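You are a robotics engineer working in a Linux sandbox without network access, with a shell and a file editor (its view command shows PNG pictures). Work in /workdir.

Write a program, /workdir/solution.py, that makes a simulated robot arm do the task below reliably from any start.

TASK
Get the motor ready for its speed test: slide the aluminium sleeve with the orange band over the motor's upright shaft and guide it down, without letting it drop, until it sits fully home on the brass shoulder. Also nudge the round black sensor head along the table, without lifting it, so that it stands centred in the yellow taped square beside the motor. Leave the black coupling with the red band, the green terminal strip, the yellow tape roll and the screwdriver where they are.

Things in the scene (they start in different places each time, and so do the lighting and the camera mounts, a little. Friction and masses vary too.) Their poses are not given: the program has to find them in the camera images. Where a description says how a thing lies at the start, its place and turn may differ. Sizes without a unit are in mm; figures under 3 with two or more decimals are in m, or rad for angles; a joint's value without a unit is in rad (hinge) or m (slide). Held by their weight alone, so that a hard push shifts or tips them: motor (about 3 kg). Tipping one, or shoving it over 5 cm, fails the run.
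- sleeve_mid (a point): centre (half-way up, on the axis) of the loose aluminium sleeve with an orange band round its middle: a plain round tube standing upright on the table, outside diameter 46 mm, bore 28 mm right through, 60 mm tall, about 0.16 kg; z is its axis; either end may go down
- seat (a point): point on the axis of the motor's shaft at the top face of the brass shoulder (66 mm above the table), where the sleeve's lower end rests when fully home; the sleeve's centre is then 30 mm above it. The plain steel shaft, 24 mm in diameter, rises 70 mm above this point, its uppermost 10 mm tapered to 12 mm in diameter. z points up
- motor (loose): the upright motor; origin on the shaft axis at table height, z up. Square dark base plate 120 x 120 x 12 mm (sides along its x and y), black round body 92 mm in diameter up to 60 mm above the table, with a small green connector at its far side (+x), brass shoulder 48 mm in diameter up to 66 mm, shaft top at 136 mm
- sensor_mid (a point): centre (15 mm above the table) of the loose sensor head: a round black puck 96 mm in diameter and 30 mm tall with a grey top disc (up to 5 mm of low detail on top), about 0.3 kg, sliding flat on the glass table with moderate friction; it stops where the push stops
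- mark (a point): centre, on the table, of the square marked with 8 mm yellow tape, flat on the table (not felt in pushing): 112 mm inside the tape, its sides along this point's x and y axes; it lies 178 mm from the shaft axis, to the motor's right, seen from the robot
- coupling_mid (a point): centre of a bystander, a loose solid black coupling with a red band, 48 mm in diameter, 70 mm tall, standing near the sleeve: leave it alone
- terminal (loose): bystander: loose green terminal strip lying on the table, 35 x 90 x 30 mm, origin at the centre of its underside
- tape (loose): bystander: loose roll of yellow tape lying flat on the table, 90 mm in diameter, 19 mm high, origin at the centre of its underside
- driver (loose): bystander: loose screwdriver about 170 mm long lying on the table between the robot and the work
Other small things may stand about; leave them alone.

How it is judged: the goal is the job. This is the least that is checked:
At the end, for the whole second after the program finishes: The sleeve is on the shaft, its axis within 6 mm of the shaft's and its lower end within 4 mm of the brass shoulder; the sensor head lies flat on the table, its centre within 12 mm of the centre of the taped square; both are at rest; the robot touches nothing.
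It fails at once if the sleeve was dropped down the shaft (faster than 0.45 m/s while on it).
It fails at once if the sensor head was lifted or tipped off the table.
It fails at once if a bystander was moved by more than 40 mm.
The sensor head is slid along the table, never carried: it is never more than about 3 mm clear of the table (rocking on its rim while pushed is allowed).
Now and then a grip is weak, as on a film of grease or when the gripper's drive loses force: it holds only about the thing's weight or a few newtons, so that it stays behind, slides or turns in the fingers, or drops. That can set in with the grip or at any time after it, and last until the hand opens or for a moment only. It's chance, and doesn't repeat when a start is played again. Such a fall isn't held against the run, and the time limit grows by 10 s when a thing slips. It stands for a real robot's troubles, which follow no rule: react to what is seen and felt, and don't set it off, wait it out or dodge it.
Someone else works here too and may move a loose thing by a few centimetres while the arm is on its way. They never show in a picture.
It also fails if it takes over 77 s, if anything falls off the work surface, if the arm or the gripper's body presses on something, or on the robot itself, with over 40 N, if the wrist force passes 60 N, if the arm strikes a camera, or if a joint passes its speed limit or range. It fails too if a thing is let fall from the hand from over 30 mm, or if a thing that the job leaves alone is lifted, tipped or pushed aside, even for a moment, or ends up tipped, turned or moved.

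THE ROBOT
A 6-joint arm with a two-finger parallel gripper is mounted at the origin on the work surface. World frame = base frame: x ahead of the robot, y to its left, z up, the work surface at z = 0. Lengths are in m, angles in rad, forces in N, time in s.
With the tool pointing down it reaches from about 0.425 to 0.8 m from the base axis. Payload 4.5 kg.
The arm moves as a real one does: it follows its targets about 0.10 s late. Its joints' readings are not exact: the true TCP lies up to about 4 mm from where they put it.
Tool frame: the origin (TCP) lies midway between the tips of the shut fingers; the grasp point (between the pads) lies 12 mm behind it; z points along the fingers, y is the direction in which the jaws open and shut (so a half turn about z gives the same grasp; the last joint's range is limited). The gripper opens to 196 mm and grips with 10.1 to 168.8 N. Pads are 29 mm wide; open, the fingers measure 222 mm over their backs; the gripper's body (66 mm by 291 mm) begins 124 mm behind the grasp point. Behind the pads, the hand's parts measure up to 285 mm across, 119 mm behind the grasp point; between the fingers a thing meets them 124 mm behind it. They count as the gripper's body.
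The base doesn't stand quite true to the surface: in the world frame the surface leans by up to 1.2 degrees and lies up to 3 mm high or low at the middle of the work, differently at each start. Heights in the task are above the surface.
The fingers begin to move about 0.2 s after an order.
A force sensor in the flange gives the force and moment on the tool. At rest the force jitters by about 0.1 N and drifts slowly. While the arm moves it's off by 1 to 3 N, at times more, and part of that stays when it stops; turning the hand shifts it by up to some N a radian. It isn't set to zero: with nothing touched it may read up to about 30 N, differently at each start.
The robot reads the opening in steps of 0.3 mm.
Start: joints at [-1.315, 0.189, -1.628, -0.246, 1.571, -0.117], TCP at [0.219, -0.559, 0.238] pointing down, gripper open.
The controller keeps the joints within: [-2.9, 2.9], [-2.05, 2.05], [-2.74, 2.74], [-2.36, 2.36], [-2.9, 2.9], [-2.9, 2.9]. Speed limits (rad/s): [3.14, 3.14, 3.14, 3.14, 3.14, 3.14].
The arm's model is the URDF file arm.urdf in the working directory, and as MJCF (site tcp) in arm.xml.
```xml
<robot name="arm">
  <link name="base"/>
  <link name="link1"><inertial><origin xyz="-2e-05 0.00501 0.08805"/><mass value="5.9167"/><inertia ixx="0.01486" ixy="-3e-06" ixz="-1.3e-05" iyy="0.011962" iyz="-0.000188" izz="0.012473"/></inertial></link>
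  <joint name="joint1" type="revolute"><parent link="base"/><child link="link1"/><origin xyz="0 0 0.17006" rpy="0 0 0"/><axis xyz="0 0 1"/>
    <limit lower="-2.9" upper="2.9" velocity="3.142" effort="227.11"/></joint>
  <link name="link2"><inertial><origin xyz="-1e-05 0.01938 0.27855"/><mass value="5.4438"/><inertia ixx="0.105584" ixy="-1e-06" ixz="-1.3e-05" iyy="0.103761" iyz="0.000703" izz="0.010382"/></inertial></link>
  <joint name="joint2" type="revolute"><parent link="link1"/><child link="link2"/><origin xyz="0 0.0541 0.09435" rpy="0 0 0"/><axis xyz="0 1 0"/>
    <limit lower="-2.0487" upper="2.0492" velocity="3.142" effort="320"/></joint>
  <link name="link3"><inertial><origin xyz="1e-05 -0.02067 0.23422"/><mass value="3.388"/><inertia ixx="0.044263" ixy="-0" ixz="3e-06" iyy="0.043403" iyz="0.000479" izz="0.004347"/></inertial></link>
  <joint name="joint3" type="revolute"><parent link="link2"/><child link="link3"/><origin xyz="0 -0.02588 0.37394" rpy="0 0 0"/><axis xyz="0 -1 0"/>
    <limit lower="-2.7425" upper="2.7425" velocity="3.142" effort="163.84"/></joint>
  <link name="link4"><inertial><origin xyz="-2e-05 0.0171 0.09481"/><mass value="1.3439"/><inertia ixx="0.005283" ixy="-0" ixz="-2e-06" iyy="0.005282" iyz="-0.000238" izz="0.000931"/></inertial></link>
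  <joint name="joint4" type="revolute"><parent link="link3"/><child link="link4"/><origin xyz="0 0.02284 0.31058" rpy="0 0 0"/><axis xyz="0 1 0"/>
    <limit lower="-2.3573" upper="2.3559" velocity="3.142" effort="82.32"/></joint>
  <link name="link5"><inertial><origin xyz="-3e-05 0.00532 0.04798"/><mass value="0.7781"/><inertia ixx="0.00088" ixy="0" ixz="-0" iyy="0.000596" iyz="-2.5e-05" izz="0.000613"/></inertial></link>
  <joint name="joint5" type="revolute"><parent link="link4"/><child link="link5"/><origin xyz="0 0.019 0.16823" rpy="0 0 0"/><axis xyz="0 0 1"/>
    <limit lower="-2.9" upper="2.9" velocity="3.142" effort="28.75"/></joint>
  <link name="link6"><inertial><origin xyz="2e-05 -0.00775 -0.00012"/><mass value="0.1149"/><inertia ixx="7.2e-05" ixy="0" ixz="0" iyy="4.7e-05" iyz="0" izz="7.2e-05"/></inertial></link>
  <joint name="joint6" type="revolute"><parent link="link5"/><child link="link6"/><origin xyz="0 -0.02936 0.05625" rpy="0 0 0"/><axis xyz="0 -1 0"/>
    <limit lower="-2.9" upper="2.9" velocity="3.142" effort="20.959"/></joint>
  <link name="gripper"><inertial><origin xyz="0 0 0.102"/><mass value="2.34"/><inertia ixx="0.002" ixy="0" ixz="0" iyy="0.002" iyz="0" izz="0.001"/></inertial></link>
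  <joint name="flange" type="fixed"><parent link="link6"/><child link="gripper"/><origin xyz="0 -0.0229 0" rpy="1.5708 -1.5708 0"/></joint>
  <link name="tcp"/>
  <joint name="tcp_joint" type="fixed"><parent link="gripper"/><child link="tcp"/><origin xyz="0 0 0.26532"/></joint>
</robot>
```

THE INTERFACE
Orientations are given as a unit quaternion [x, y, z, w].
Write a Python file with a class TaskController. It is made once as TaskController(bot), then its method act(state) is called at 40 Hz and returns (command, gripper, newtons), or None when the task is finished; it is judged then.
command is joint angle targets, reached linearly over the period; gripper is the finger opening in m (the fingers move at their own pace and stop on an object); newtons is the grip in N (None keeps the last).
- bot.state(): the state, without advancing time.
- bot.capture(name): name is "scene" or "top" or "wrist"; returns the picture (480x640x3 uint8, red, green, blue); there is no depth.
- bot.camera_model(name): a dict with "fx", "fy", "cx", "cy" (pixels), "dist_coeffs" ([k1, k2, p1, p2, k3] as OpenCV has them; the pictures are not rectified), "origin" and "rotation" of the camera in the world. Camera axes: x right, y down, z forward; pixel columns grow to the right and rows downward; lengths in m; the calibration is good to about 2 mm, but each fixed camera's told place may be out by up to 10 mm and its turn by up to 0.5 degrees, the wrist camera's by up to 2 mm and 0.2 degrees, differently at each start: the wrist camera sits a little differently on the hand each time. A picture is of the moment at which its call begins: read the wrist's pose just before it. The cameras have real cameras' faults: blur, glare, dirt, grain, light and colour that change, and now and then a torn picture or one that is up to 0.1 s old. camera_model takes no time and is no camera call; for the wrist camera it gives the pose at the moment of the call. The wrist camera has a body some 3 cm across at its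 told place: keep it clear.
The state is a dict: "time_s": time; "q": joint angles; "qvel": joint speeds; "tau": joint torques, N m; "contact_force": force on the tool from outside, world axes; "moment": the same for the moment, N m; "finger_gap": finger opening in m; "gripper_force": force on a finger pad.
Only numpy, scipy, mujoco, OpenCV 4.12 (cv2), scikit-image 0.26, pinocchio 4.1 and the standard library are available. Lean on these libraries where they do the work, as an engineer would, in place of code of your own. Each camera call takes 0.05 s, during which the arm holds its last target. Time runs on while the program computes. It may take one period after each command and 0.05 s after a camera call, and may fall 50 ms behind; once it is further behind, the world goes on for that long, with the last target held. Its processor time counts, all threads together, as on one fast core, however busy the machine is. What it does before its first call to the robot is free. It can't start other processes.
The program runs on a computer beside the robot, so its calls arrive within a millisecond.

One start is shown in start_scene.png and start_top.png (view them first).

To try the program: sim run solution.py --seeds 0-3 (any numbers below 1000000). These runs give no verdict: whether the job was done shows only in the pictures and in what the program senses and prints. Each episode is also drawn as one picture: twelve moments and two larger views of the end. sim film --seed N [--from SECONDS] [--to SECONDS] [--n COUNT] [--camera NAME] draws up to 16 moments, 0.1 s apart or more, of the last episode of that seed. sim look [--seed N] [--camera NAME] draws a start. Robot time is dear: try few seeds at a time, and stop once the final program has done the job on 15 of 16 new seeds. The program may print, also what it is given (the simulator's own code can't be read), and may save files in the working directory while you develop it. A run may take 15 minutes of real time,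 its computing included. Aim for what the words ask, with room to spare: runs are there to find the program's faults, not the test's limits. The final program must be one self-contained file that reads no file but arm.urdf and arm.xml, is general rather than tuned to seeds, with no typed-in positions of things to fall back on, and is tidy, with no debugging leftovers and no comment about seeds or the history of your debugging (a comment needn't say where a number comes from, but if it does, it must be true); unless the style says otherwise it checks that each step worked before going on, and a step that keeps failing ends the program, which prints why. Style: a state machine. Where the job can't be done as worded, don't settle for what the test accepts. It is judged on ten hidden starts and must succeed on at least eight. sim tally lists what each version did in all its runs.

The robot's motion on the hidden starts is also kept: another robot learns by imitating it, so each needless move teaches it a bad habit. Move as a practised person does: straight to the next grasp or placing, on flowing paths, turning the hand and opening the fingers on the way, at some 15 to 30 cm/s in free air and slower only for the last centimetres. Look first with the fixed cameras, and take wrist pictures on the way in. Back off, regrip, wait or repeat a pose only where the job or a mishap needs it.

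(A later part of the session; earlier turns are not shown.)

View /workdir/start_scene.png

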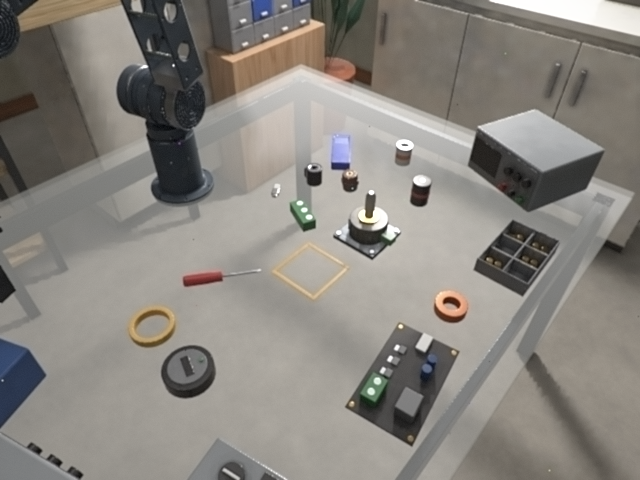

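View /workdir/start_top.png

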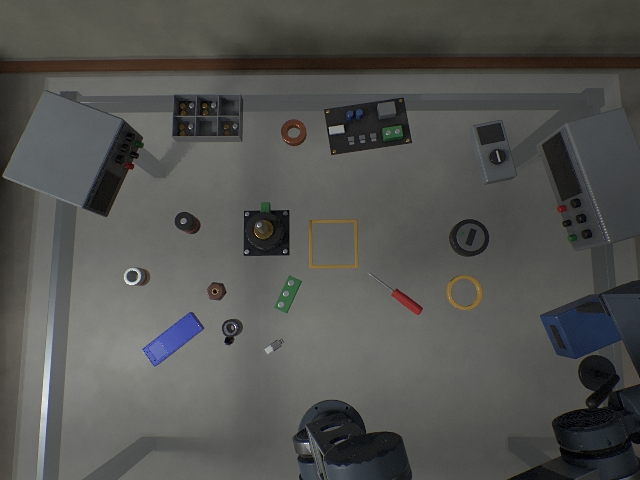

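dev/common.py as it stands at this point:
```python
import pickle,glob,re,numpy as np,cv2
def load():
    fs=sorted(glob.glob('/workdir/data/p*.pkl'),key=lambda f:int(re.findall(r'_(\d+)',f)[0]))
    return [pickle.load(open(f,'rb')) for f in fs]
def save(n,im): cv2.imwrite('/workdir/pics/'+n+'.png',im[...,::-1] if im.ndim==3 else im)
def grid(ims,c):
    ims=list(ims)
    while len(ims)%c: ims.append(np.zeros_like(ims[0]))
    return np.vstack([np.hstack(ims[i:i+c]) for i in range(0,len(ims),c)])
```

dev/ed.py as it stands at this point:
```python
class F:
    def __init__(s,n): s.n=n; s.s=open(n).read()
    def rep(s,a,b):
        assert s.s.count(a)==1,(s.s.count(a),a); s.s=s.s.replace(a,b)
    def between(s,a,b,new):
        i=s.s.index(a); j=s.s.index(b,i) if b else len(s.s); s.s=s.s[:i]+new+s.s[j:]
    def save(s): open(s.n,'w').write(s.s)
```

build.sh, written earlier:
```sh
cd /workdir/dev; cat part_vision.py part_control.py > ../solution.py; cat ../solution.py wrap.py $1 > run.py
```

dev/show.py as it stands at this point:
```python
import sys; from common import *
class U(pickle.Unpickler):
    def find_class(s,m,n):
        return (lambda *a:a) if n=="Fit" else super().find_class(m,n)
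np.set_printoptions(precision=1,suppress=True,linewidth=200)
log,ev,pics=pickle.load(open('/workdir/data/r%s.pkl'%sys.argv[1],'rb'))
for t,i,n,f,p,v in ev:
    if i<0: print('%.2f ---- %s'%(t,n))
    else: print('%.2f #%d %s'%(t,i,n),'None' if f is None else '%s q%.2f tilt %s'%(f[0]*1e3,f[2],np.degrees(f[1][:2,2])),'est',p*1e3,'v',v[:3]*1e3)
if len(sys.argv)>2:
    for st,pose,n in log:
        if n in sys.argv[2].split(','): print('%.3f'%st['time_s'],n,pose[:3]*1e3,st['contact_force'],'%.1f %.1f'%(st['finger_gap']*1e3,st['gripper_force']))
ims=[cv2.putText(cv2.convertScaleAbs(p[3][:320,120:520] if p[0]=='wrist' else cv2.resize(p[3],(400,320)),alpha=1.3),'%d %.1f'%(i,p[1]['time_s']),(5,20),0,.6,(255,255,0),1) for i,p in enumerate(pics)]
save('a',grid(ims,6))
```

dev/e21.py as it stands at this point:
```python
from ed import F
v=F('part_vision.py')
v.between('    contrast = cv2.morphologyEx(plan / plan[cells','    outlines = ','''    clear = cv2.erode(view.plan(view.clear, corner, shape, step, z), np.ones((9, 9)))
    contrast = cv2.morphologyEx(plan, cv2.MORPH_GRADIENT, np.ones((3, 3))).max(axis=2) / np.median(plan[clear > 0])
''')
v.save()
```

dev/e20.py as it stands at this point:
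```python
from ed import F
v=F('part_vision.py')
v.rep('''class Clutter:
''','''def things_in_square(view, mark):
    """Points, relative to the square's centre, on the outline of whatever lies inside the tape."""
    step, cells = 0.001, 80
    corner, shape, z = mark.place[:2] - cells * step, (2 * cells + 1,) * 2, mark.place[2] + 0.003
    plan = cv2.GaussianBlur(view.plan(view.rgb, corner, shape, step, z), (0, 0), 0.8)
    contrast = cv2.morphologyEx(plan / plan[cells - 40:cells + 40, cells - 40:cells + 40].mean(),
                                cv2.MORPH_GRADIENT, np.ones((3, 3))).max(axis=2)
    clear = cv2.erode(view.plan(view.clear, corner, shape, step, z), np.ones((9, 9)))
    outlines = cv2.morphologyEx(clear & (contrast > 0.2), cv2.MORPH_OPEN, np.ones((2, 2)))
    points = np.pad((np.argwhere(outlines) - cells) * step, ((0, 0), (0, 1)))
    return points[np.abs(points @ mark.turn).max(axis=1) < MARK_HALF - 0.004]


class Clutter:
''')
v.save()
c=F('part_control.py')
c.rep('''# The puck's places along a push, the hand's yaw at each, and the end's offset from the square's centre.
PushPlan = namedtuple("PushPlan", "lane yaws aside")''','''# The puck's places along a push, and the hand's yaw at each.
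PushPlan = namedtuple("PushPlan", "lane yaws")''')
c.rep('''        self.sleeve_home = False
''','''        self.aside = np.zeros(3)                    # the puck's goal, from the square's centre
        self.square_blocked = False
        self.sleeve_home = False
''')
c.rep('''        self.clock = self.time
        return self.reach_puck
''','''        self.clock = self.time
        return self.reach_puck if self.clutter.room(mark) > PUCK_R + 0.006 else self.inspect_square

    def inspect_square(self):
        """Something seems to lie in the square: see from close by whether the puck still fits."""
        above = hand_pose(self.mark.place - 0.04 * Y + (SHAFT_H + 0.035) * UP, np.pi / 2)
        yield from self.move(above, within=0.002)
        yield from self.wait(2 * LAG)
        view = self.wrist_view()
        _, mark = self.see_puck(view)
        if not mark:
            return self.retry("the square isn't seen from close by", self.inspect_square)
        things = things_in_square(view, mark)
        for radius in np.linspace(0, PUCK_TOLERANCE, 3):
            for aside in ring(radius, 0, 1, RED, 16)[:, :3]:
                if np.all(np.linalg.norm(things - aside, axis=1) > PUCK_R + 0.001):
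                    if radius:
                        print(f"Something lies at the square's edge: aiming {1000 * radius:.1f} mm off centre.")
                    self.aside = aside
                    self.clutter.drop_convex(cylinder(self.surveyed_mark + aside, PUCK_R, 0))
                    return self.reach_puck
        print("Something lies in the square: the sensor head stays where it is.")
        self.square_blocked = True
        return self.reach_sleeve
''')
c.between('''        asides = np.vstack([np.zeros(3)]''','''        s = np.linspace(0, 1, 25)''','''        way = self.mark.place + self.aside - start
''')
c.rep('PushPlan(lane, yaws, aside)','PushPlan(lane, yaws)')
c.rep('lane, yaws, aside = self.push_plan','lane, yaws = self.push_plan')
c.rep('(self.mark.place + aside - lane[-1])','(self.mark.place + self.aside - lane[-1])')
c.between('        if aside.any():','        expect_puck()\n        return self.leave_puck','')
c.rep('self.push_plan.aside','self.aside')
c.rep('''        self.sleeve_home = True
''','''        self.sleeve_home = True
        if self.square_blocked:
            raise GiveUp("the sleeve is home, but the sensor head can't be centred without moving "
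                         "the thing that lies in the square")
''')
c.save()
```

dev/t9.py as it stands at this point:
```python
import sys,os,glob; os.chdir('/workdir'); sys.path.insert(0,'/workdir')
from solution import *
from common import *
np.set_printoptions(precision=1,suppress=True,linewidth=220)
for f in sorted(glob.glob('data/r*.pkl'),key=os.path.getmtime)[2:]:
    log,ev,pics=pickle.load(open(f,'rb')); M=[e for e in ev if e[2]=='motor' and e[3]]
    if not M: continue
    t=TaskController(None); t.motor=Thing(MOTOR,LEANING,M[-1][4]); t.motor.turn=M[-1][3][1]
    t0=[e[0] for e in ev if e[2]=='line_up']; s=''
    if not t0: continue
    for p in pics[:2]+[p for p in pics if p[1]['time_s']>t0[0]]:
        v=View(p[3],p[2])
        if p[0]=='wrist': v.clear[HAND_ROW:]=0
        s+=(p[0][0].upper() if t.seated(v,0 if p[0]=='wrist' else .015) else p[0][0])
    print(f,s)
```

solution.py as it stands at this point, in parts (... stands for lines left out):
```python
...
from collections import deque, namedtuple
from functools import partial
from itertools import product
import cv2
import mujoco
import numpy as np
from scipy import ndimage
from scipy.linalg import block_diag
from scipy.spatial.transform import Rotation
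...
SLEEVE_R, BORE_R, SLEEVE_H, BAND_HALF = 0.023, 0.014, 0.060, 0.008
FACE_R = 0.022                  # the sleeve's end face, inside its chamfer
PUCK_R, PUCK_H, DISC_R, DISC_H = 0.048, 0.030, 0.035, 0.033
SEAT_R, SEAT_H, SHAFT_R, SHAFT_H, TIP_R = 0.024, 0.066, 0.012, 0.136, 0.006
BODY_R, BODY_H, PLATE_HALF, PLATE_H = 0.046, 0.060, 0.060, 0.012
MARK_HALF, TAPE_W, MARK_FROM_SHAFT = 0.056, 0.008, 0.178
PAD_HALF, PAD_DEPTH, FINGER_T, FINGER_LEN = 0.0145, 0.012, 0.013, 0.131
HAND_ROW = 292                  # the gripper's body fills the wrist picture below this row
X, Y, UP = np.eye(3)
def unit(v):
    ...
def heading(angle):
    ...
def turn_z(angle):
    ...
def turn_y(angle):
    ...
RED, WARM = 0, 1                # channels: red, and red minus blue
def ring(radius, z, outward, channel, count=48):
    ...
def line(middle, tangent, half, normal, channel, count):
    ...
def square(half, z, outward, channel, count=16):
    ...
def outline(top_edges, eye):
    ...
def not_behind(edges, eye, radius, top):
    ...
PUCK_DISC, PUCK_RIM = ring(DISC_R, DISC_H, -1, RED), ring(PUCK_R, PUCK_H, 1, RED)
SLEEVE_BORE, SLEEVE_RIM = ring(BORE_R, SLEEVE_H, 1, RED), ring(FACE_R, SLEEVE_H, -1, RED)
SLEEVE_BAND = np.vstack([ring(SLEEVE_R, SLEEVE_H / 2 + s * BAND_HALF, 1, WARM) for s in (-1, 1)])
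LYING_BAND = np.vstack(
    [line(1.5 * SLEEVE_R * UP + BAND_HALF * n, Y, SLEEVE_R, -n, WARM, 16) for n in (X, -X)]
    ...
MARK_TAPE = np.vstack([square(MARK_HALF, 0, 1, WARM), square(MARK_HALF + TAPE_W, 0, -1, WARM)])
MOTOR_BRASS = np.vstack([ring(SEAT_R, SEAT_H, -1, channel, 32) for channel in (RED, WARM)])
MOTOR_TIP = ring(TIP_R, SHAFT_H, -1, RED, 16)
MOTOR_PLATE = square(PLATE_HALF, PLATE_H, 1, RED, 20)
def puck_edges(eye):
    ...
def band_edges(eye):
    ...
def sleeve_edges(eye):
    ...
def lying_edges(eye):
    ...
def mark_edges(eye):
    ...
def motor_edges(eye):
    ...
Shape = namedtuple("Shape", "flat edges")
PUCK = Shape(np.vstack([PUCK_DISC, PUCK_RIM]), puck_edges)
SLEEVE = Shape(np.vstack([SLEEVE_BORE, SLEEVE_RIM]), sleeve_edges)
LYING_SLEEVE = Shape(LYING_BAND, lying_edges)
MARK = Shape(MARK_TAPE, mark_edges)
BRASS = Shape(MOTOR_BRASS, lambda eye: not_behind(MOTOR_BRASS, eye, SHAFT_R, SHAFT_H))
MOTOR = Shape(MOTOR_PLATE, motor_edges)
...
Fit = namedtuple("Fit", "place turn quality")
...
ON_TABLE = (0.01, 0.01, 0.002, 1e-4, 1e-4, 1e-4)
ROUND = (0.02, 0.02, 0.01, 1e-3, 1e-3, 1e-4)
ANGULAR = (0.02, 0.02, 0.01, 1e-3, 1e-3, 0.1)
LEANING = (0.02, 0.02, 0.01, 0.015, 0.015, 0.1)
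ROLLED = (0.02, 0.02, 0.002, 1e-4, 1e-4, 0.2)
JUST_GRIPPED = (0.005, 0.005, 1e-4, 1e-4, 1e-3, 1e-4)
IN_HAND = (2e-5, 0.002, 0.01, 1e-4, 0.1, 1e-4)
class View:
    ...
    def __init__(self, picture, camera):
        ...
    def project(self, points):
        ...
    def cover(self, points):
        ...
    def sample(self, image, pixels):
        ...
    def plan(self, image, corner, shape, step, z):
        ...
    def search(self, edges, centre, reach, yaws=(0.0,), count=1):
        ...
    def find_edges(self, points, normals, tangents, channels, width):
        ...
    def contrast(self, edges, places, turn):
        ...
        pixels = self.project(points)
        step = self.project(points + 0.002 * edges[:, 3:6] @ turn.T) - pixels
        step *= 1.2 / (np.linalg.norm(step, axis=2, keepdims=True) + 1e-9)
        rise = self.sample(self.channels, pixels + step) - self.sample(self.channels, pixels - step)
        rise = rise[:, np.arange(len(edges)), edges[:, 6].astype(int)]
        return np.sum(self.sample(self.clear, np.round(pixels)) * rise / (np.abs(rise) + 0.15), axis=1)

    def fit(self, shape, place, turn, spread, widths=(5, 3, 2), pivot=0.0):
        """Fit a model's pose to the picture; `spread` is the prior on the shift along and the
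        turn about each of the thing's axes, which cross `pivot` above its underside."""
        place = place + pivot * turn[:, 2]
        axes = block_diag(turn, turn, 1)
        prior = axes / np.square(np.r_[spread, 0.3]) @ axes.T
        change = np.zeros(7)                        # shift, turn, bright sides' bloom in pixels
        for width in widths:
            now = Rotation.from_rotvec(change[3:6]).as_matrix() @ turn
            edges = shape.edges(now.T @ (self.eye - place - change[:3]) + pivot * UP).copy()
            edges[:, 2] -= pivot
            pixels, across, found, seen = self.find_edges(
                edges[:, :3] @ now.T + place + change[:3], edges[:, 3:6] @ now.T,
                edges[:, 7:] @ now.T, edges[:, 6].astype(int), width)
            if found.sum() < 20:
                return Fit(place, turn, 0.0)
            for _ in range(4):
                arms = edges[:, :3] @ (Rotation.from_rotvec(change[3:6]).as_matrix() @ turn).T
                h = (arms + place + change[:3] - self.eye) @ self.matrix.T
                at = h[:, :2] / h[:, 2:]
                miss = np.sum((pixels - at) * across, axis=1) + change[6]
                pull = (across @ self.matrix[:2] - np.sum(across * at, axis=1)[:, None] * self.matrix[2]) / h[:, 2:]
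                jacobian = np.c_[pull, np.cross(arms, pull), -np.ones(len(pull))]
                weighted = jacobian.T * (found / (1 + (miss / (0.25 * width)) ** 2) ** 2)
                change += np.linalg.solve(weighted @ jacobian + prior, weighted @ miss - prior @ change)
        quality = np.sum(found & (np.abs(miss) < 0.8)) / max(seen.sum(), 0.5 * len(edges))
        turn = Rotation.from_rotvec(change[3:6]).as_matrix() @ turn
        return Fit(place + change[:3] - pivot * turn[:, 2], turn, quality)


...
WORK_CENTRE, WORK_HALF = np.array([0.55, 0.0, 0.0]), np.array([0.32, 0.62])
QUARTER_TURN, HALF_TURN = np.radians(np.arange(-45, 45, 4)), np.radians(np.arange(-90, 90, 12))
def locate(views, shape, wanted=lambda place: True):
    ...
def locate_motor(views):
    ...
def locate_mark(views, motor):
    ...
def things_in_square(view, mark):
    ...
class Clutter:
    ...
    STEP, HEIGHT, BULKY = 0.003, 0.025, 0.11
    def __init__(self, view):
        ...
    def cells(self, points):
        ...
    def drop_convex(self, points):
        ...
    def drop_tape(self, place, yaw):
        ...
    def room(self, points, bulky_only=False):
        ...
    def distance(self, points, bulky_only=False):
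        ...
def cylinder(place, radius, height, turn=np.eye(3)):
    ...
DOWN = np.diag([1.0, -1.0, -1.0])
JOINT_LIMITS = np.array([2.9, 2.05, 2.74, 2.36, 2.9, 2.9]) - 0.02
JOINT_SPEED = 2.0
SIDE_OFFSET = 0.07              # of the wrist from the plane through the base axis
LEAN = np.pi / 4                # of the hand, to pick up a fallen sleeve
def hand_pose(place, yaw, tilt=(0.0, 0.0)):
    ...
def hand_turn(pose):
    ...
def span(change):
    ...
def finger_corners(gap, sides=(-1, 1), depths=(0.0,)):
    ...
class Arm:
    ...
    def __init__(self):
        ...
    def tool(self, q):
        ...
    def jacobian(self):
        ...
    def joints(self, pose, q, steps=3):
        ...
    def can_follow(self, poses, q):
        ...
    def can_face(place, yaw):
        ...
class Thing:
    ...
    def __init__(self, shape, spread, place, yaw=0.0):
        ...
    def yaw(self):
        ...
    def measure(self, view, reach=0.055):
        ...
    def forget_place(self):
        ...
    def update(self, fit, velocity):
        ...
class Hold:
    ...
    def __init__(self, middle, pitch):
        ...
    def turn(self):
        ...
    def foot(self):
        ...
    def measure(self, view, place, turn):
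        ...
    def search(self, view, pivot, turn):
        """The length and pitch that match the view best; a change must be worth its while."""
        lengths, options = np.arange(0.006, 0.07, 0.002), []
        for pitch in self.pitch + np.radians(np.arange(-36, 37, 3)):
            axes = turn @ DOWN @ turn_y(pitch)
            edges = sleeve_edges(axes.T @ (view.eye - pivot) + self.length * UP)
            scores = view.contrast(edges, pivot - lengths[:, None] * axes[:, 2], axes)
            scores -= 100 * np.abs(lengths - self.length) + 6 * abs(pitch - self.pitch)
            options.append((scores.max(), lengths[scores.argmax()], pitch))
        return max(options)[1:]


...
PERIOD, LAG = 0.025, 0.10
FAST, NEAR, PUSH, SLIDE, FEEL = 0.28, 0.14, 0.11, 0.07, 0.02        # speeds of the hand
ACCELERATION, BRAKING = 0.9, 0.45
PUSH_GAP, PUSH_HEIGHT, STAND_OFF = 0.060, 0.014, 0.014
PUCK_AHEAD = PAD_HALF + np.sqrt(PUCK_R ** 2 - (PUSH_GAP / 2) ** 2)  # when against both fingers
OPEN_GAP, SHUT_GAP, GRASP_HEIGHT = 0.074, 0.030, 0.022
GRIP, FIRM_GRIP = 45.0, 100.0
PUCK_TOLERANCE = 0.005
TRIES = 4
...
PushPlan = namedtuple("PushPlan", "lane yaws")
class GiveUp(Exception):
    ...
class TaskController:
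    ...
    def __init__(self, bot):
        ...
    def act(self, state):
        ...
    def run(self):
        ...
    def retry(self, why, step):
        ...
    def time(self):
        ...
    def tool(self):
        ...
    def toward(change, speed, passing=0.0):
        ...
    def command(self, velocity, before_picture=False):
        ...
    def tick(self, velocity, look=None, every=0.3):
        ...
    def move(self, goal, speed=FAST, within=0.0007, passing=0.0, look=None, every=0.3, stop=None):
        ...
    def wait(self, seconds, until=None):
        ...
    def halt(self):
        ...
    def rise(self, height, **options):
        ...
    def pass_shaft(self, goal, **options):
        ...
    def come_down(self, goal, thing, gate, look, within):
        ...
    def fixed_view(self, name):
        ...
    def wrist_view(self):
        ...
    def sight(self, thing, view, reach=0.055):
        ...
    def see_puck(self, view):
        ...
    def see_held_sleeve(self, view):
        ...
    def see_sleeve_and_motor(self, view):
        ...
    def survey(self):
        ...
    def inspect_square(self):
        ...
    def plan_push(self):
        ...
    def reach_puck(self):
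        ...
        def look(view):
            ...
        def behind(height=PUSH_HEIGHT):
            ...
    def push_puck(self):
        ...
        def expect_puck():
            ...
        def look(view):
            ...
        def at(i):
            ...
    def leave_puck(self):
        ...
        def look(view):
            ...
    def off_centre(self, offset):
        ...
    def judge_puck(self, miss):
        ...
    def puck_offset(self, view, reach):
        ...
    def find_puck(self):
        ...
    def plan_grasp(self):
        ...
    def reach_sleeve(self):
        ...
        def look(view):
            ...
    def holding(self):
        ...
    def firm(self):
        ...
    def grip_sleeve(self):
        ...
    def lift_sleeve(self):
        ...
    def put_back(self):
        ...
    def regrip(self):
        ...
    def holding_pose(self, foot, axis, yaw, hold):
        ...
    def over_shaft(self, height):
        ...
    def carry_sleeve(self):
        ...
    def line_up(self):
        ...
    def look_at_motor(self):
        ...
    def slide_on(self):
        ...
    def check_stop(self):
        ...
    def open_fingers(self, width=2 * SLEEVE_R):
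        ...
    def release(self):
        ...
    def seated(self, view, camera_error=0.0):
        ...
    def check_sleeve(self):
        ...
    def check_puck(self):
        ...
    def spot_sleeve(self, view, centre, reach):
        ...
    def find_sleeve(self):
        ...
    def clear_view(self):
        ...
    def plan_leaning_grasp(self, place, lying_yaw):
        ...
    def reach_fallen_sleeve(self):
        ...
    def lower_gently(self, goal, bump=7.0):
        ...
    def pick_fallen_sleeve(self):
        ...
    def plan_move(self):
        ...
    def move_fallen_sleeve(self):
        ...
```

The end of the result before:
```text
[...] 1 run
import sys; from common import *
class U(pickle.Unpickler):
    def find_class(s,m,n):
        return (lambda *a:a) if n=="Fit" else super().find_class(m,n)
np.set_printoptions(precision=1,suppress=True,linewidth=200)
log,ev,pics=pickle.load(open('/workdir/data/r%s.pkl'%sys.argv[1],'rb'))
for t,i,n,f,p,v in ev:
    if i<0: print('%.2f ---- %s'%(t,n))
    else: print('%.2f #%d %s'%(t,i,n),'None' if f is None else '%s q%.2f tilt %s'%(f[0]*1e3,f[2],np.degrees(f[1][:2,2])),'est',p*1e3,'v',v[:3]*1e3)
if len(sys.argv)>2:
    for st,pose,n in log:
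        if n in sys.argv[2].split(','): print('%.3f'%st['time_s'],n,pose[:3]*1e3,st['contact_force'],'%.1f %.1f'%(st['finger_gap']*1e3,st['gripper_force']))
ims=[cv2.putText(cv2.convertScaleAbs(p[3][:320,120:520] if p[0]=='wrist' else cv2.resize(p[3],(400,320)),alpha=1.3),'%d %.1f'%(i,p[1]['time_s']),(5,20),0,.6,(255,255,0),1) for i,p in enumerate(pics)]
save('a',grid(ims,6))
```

```bash
cd /workdir && for k in 337443 340970; do (cd dev; python show.py $k | awk '$1>8.5' | cut -c1-150); done; cat > dev/t14.py <<'E'
import sys,os; os.chdir('/workdir'); sys.path.insert(0,'/workdir')
from solution import *
from common import *
arm=Arm(); out=[]
for k in sys.argv[1:]:
    log,ev,pics=pickle.load(open('data/r%s.pkl'%k,'rb'))
    H=[e for e in ev if e[2]=='held']
    for e in H[:5]+H[9:12]:
        _,st,m,im=pics[e[1]]; v=View(im,m); pl,R=arm.tool(st['q']); P=pl+R@e[3][0]; T=R@e[3][1]
        E=sleeve_edges(T.T@(v.eye-P)); I=cv2.resize((v.rgb[190:310,260:380]*120).clip(0,255).astype(np.uint8),None,fx=3,fy=3,interpolation=cv2.INTER_CUBIC)
        for q in (v.project(E[:,:3]@T.T+P)-[260,190]+.5)*3-.5: cv2.circle(I,tuple(q.round().astype(int)),1,(255,0,255),-1)
        out.append(cv2.putText(I,'#%d'%e[1],(5,20),0,.6,(255,255,0),2))
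save('b',grid(out,5))
E
python dev/t14.py 337443 340970
```

View /workdir/pics/b.png

```text
8.75 #17 sleeve [432.2 389.5 -11. ] q0.88 tilt [0. 0.] est [432.6 389.3  -9.4] v [  -8.4   16.8 -125.5]
9.00 #18 sleeve [432.1 389.5  -9.1] q0.66 tilt [0. 0.] est [432.3 389.5  -9.4] v [  -1.     0.8 -140. ]
9.70 ---- grip_sleeve
9.82 #19 held [-0.6 -0.1 22.7] q1.00 tilt [0. 0.] est [-0.6 -0.1 22.7] v [-0.   0.  -0.1]
9.82 ---- lift_sleeve
10.05 #20 held [17.3 -0.3 40.4] q1.00 tilt [-18.6   0. ] est [17.3 -0.3 40.4] v [ -0.    0.  202.4]
10.05 ---- put_back
10.20 #21 held [17.3 -0.4 40.4] q1.00 tilt [-18.6   0. ] est [17.3 -0.4 40.4] v [0. 0. 0.]
11.70 ---- regrip
12.10 #22 sleeve [431.2 388.2 -12.7] q0.58 tilt [0. 0.] est [431.2 388.2 -10.9] v [0. 0. 0.]
12.22 ---- grip_sleeve
12.60 #23 held [-0.3 -0.  23.8] q1.00 tilt [0. 0.] est [-0.3 -0.  23.8] v [-0. -0. -0.]
12.60 ---- lift_sleeve
12.82 #24 held [17.1 -0.1 41. ] q1.00 tilt [-17.9   0. ] est [17.1 -0.1 41. ] v [ -0.   -0.  202.5]
12.82 ---- put_back
12.97 #25 held [17.1 -0.3 41. ] q1.00 tilt [-17.9   0. ] est [17.1 -0.3 41. ] v [0. 0. 0.]
14.45 ---- regrip
14.85 #26 sleeve [430.8 387.7 -13.3] q0.59 tilt [-0.  0.] est [430.8 387.7 -11.7] v [0. 0. 0.]
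15.00 ---- grip_sleeve
15.38 #27 held [-0.2 -0.  23.7] q1.00 tilt [0. 0.] est [-0.2 -0.  23.7] v [-0. -0. -0.]
15.38 ---- lift_sleeve
15.62 #28 held [17.  -0.2 40.8] q1.00 tilt [-17.7   0. ] est [17.  -0.2 40.8] v [  0.   0. 225.]
15.62 ---- put_back
15.78 #29 held [17.  -0.3 40.8] q1.00 tilt [-17.7   0. ] est [17.  -0.3 40.8] v [0. 0. 0.]
17.20 ---- regrip
17.60 #30 sleeve [430.6 387.7 -12.1] q0.59 tilt [0. 0.] est [430.6 387.7 -11.9] v [0. 0. 0.]
17.70 ---- grip_sleeve
18.07 #31 held [-0.3 -0.1 24. ] q1.00 tilt [0. 0.] est [-0.3 -0.1 24. ] v [-0. -0. -0.]
18.07 ---- lift_sleeve
18.32 #32 held [-0.3 -0.1 24. ] q1.00 tilt [0. 0.] est [-0.3 -0.1 24. ] v [  0.   0. 225.]
18.55 ---- carry_sleeve
18.82 #33 held [17.2 -0.2 41. ] q1.00 tilt [-18.   0.] est [17.2 -0.2 41. ] v [ 167.5 -129.2  112.5]
19.32 #34 held [17.2 -0.2 41. ] q1.00 tilt [-18.   0.] est [17.2 -0.2 41. ] v [ 210.9 -168.9   73.4]
19.60 #35 held [17.2 -0.2 41. ] q1.00 tilt [-18.   0.] est [17.2 -0.2 41. ] v [ 183.9 -145.7   37.2]
19.60 #35 motor [660.7 196.4  -9.6] q0.85 tilt [0.4 1. ] est [662.  196.2  -7.4] v [ 183.9 -145.7   37.2]
19.88 #36 held [17.2 -0.2 41. ] q1.00 tilt [-18.   0.] est [17.2 -0.2 41. ] v [ 70.2 -71.3 -23.1]
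19.88 #36 motor [660.4 196.1 -11.8] q0.86 tilt [0.1 0.9] est [660.1 197.1 -10.1] v [ 70.2 -71.3 -23.1]
19.95 ---- line_up
20.12 #37 held [17.2 -0.2 41. ] q1.00 tilt [-18.   0.] est [17.2 -0.2 41. ] v [ 15.6 -22.5 -50. ]
20.12 #37 motor [660.1 197.2 -11. ] q0.90 tilt [0.1 0.7] est [660.  197.3 -10.5] v [ 15.6 -22.5 -50. ]
20.38 #38 held [17.2 -0.2 41. ] q1.00 tilt [-18.   0.] est [17.2 -0.2 41. ] v [  1.1  -2.6 -50. ]
20.38 #38 motor [659.9 197.4 -10.9] q0.88 tilt [0.1 0.6] est [659.9 197.4 -10.6] v [  1.1  -2.6 -50. ]
20.45 ---- slide_on
21.18 ---- check_stop
21.38 #39 held [17.2 -0.2 41. ] q1.00 tilt [-18.   0.] est [17.2 -0.2 41. ] v [0. 0. 0.]
22.00 ---- line_up
22.02 #40 held [17.2 -0.2 41. ] q1.00 tilt [-18.   0.] est [17.2 -0.2 41. ] v [-3.5 -1.1 -6.4]
22.02 #40 motor [659.8 197.4 -10.8] q0.91 tilt [0.1 0.7] est [659.9 197.4 -10.6] v [-3.5 -1.1 -6.4]
22.25 #41 held [17.2 -0.2 41. ] q1.00 tilt [-18.   0.] est [17.2 -0.2 41. ] v [ -1.4   0.3 -50. ]
22.25 #41 motor [659.8 197.4 -10.9] q0.92 tilt [0.2 0.8] est [659.9 197.4 -10.7] v [ -1.4   0.3 -50. ]
22.25 ---- slide_on
23.00 ---- check_stop
23.20 #42 held [17.2 -0.2 41. ] q1.00 tilt [-18.   0.] est [17.2 -0.2 41. ] v [0. 0. 0.]
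23.82 ---- line_up
23.85 #43 held [17.2 -0.2 41. ] q1.00 tilt [-18.   0.] est [17.2 -0.2 41. ] v [-3.8  0.9 -6.3]
23.85 #43 motor [659.8 197.4 -10.9] q0.90 tilt [0.2 0.7] est [659.8 197.4 -10.7] v [-3.8  0.9 -6.3]
24.10 #44 held [17.2 -0.2 41. ] q1.00 tilt [-18.   0.] est [17.2 -0.2 41. ] v [ -1.   -0.3 -46.1]
24.10 #44 motor [659.8 197.4 -11.1] q0.91 tilt [0.2 0.7] est [659.8 197.4 -10.8] v [ -1.   -0.3 -46.1]
24.10 ---- slide_on
24.82 ---- check_stop
25.02 #45 held [17.2 -0.2 41. ] q1.00 tilt [-18.   0.] est [17.2 -0.2 41. ] v [0. 0. 0.]
25.65 ---- line_up
25.68 #46 held [17.2 -0.2 41. ] q1.00 tilt [-18.   0.] est [17.2 -0.2 41. ] v [-4.9 -0.4 -6.6]
25.68 #46 motor [659.8 197.4 -10.7] q0.90 tilt [0.2 0.7] est [659.8 197.4 -10.8] v [-4.9 -0.4 -6.6]
25.93 #47 held [17.2 -0.2 41. ] q1.00 tilt [-18.   0.] est [17.2 -0.2 41. ] v [ -1.3  -0.  -46. ]
25.93 #47 motor [659.8 197.4 -10.9] q0.88 tilt [0.1 0.7] est [659.8 197.4 -10.8] v [ -1.3  -0.  -46. ]
25.93 ---- slide_on
26.65 ---- check_stop
26.85 #48 held [17.2 -0.2 41. ] q1.00 tilt [-18.   0.] est [17.2 -0.2 41. ] v [0. 0. 0.]
26.85 ---- end
8.56 #17 sleeve [424.9 341.1  -4.2] q0.87 tilt [0. 0.] est [425.3 340.7  -4. ] v [-79.8  95.6 -39.3]
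8.78 #18 sleeve [424.7 341.   -5.4] q0.85 tilt [0. 0.] est [425.2 340.6  -4.2] v [ -29.    32.7 -139.6]
9.03 #19 sleeve [424.7 341.2  -5.1] q0.84 tilt [0. 0.] est [424.8 341.   -4.3] v [  -3.6    3.7 -140. ]
9.83 ---- grip_sleeve
9.98 #20 held [-0.   1.3 22.7] q1.00 tilt [0. 0.] est [-0.   1.3 22.7] v [-0.   0.  -0.1]
9.98 ---- lift_sleeve
10.23 #21 held [16.5  1.4 39.7] q1.00 tilt [-17.4   0. ] est [16.5  1.4 39.7] v [  0.   -0.  224.9]
10.23 ---- put_back
10.38 #22 held [16.5  1.4 39.7] q1.00 tilt [-17.4   0. ] est [16.5  1.4 39.7] v [0. 0. 0.]
11.78 ---- regrip
12.18 #23 sleeve [425.5 340.2  -4.8] q0.62 tilt [0. 0.] est [425.5 340.2  -4.5] v [0. 0. 0.]
12.28 ---- grip_sleeve
12.66 #24 held [-0.2  1.3 23.7] q1.00 tilt [0. 0.] est [-0.2  1.3 23.7] v [ 0. -0. -0.]
12.66 ---- lift_sleeve
12.91 #25 held [17.9  1.4 40. ] q1.00 tilt [-18.8   0. ] est [17.9  1.4 40. ] v [ -0.   0. 225.]
12.91 ---- put_back
13.06 #26 held [17.9  1.5 40. ] q1.00 tilt [-18.8   0. ] est [17.9  1.5 40. ] v [0. 0. 0.]
14.46 ---- regrip
14.86 #27 sleeve [425.7 339.7  -4.4] q0.61 tilt [0. 0.] est [425.7 339.7  -4.5] v [0. 0. 0.]
14.98 ---- grip_sleeve
15.36 #28 held [-0.5  1.3 23.6] q1.00 tilt [0. 0.] est [-0.5  1.3 23.6] v [ 0. -0. -0.]
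15.36 ---- lift_sleeve
15.61 #29 held [17.3  1.4 40.2] q1.00 tilt [-18.5   0. ] est [17.3  1.4 40.2] v [ -0.   0. 225.]
15.61 ---- put_back
15.76 #30 held [17.3  1.4 40.2] q1.00 tilt [-18.5   0. ] est [17.3  1.4 40.2] v [0. 0. 0.]
17.18 ---- regrip
17.58 #31 sleeve [426.1 338.9  -4.3] q0.57 tilt [0. 0.] est [426.1 338.9  -4.4] v [0. 0. 0.]
17.68 ---- grip_sleeve
18.06 #32 held [-0.4  1.6 23.8] q1.00 tilt [0. 0.] est [-0.4  1.6 23.8] v [ 0. -0. -0.]
18.06 ---- lift_sleeve
18.31 #33 held [17.5  1.6 40.2] q1.00 tilt [-18.6   0. ] est [17.5  1.6 40.2] v [ -0.   0. 225.]
18.31 ---- end
```

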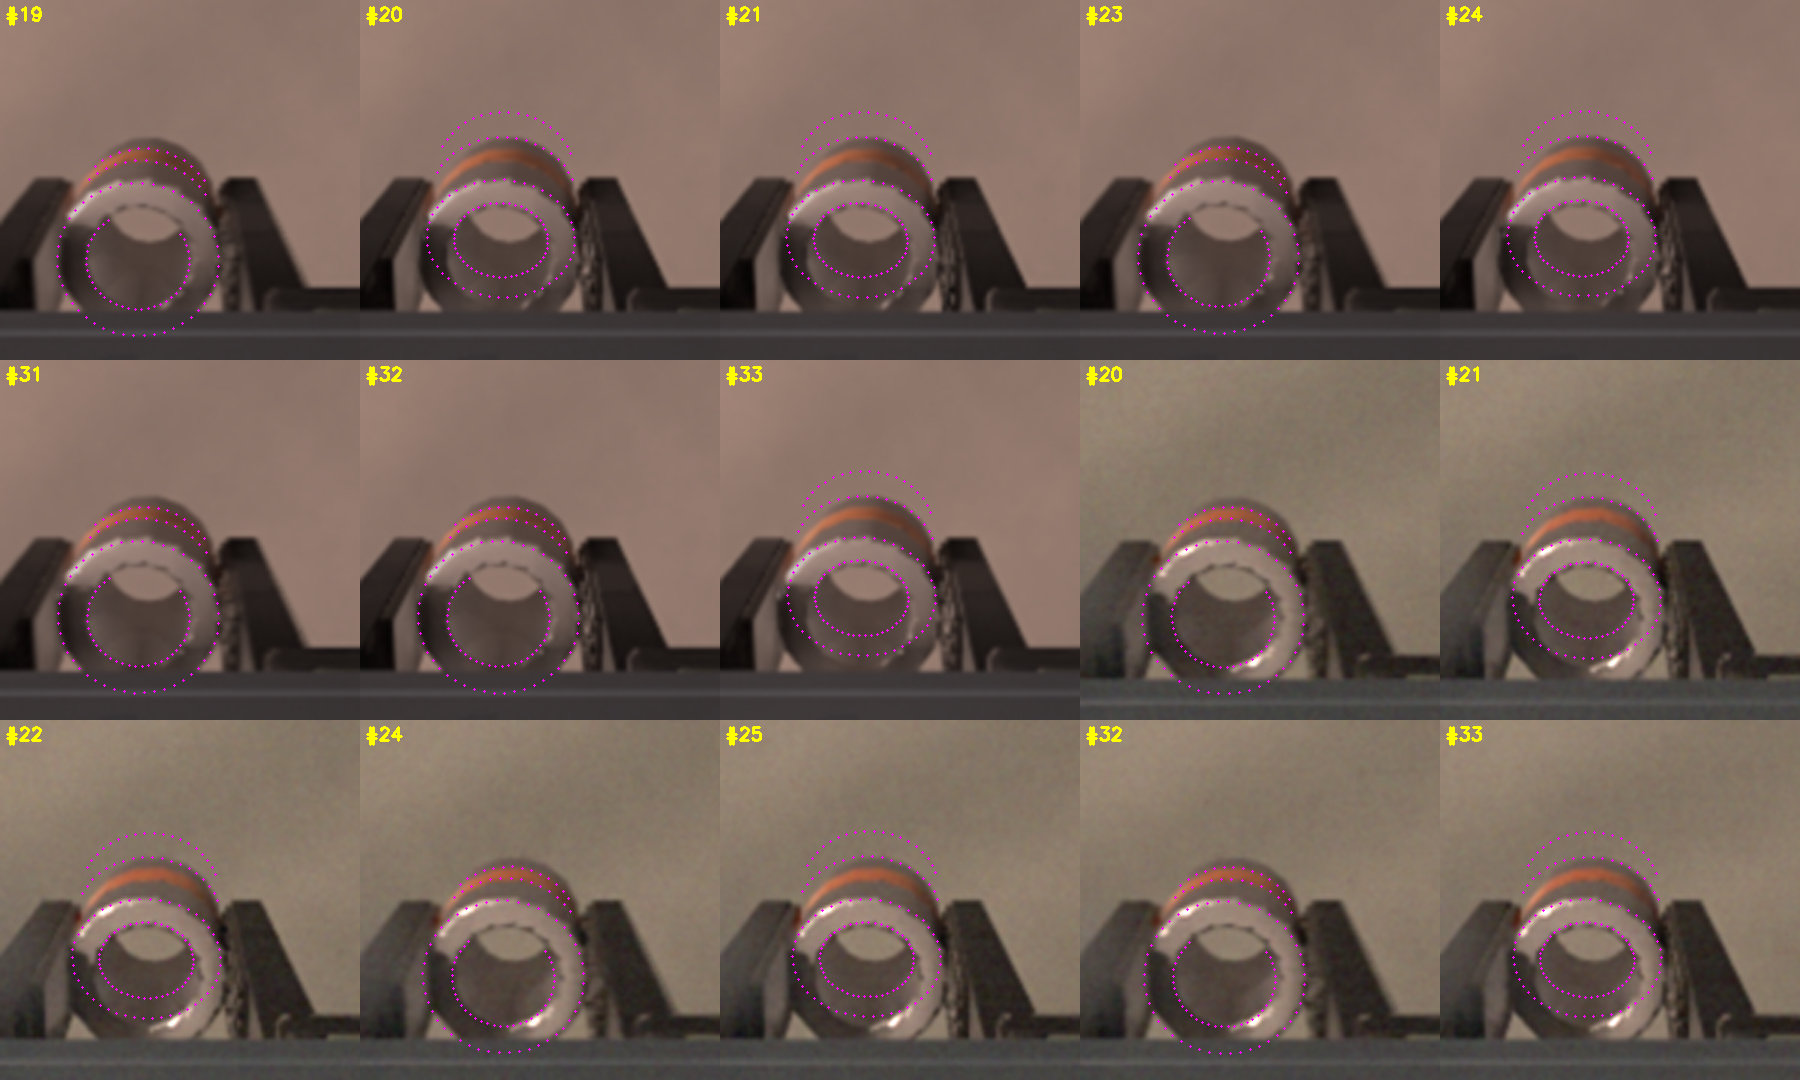

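```bash
cd /workdir && cp solution.py dev/prev.py && cat > dev/e23.py <<'E'
from ed import F
v=F('part_vision.py')
v.rep('''    def fit(self, shape, place, turn, spread''','''    def band_match(self, places, turn):
        """For a sleeve at each of several places: 1 if its band is more orange than the metal on
        both sides of it, -1 if not, and 0 if the band faces away."""
        facing = turn.T @ (self.eye - places.mean(axis=0))
        if np.hypot(*facing[:2]) < SLEEVE_R + 0.1 * np.linalg.norm(facing):
            return np.zeros(len(places))
        arc = SLEEVE_R * np.array([heading(np.arctan2(facing[1], facing[0]) + a) for a in np.linspace(-0.6, 0.6, 9)])
        warmth = []
        for z in SLEEVE_H / 2 + np.array([0, -2, 2]) * BAND_HALF:
            colour = self.sample(self.channels, self.project(places[:, None] + (arc + z * UP) @ turn.T))
            warmth.append(np.mean(colour[..., WARM] / (colour[..., RED] + 0.05), axis=1))
        return np.clip((warmth[0] - np.maximum(*warmth[1:])) / 0.06 - 1, -1, 1)

    def fit(self, shape, place, turn, spread''')
v.save()
c=F('part_control.py')
c.rep('''            scores = view.contrast(edges, pivot - lengths[:, None] * axes[:, 2], axes)
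''','''            places = pivot - lengths[:, None] * axes[:, 2]
            scores = view.contrast(edges, places, axes) + 15 * view.band_match(places, axes)
''')
c.save()
E
cd dev && python e23.py && sh build.sh && cd .. && cat > dev/t15.py <<'E'
import sys,os,glob,time; os.chdir('/workdir'); sys.path.insert(0,'/workdir')
from solution import *
from common import *
arm=Arm()
for f in sorted(glob.glob('data/r*.pkl')):
    log,ev,pics=pickle.load(open(f,'rb'))
    name=lambda t:[e[2] for e in ev if e[1]<0 and e[0]<t+1e-6][-1]
    rows=[];h=None;last=None; mo=[];mn=[];rid=[];dl=[];dp=[];sl=[]
    for e in ev:
        if e[1]<0: last=e[2]
        if e[2]!='held': continue
        _,st,m,im=pics[e[1]]; v=View(im,m); v.clear[HAND_ROW:]=0; pl,R=arm.tool(st['q'])
        if last=='grip_sleeve':
            ax=e[3][1][:,2]; h=Hold(e[3][0]+SLEEVE_H/2*ax,np.arctan2(ax[0],-ax[2])); h.fresh=False; continue
        if h is None or h.pitch<=-LEAN+1e-3: continue
        pivot=pl+R@h.pivot; L=np.arange(.006,.07,.002); A=[];Bn=[];far=[]
        for p in h.pitch+np.radians(np.arange(-36,37,3)):
            axes=R@DOWN@turn_y(p); E=sleeve_edges(axes.T@(v.eye-pivot)+h.length*UP); P=pivot-L[:,None]*axes[:,2]
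            A.append(v.contrast(E,P,axes)-100*abs(L-h.length)-6*abs(p-h.pitch)); Bn.append(v.band_match(P,axes)); far.append((abs(L-h.length)>.008)|(abs(p-h.pitch)>.11))
        A,Bn,far=map(np.array,(A,Bn,far)); N=A+15*Bn
        mo.append(A[~far].max()-A[far].max()); mn.append(N[~far].max()-N[far].max()); rid.append(Bn[12,abs(L-h.length).argmin()])
        l,p=h.search(v,pivot,R); axes=R@DOWN@turn_y(p); fit=v.fit(SLEEVE,pivot-l*axes[:,2],axes,IN_HAND,(2,1.5),pivot=l)
        foot,ax=R.T@(fit.place-pl),R.T@fit.turn[:,2]; dl.append(1e3*((h.pivot-foot)@ax-h.length)); dp.append(np.arctan2(ax[0],-ax[2])-h.pitch)
        h.slipped=False; h.measure(v,pl,R)
        if h.slipped: sl.append('%s %.0fmm %.0fdeg'%(last,h.length*1e3,np.degrees(h.pitch)))
    if mo: print(f[6:12],len(mo),'old margin %.1f new %.1f band min %.1f  dl %.1f..%.1f dp %.3f..%.3f'%(min(mo),min(mn),min(rid),min(dl),max(dl),min(dp),max(dp)),sl)
E
python dev/t15.py
```

```text
298017 9 old margin 9.9 new 9.9 band min 1.0  dl 0.4..1.9 dp -0.009..-0.002 []
312447 8 old margin 6.0 new 6.8 band min 1.0  dl 1.0..2.7 dp -0.000..0.022 []
316665 9 old margin 11.0 new 11.0 band min 1.0  dl 0.1..0.8 dp -0.014..-0.004 []
317046 8 old margin -44.1 new -63.9 band min -1.0  dl -0.4..21.6 dp -0.030..0.007 ['check_stop 57mm 0deg']
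320571 8 old margin -0.4 new 0.3 band min 1.0  dl -0.2..0.2 dp -0.043..-0.036 []
322288 7 old margin -2.9 new -1.2 band min 1.0  dl 0.1..20.9 dp -0.363..0.021 []
322629 8 old margin 7.8 new 9.7 band min 1.0  dl 0.9..1.8 dp 0.007..0.014 []
324124 8 old margin 9.0 new 16.4 band min 1.0  dl 0.4..0.8 dp 0.003..0.005 []
325899 7 old margin 12.9 new 16.8 band min 1.0  dl 0.7..1.2 dp -0.002..0.003 []
325986 7 old margin 10.1 new 21.1 band min 1.0  dl 0.5..1.1 dp -0.008..-0.005 []
327132 7 old margin -0.1 new -0.1 band min 1.0  dl -0.5..23.0 dp -0.539..0.014 []
327314 7 old margin -31.0 new -31.2 band min -1.0  dl -1.7..24.6 dp -0.002..0.032 ['carry_sleeve 59mm 2deg']
329095 8 old margin 12.7 new 12.7 band min 1.0  dl 0.7..1.4 dp 0.010..0.028 []
329767 10 old margin 7.8 new 7.8 band min 1.0  dl 0.4..1.4 dp -0.012..0.015 []
331733 5 old margin 7.3 new 15.2 band min 1.0  dl 0.8..1.2 dp 0.014..0.018 []
333457 6 old margin -0.3 new 0.2 band min 1.0  dl -2.0..-1.8 dp 0.020..0.021 []
333726 7 old margin 2.9 new 16.8 band min 1.0  dl 2.1..2.8 dp 0.013..0.015 []
337332 10 old margin -10.9 new -10.9 band min -1.0  dl -0.6..12.4 dp 0.003..0.019 ['lift_sleeve 40mm 1deg', 'put_back 52mm 1deg']
337443 23 old margin -11.9 new -4.2 band min 1.0  dl -3.9..1.3 dp -0.213..0.026 []
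340708 7 old margin 6.8 new 6.8 band min 1.0  dl 1.4..3.1 dp -0.035..-0.018 []
340970 7 old margin -6.3 new 18.0 band min 1.0  dl -2.9..-0.0 dp 0.027..0.044 []
345936 3 old margin -4.7 new -15.8 band min -1.0  dl -10.1..2.5 dp -0.017..0.523 []
352483 7 old margin 3.3 new 9.6 band min 1.0  dl 0.9..1.4 dp 0.014..0.018 []
357656 7 old margin 14.1 new 15.8 band min 1.0  dl 0.7..1.5 dp 0.024..0.032 []
368289 8 old margin 12.4 new 12.4 band min 1.0  dl 0.5..0.8 dp -0.002..0.006 []
368959 6 old margin 0.3 new 1.0 band min 1.0  dl 0.6..1.0 dp 0.017..0.022 []
```

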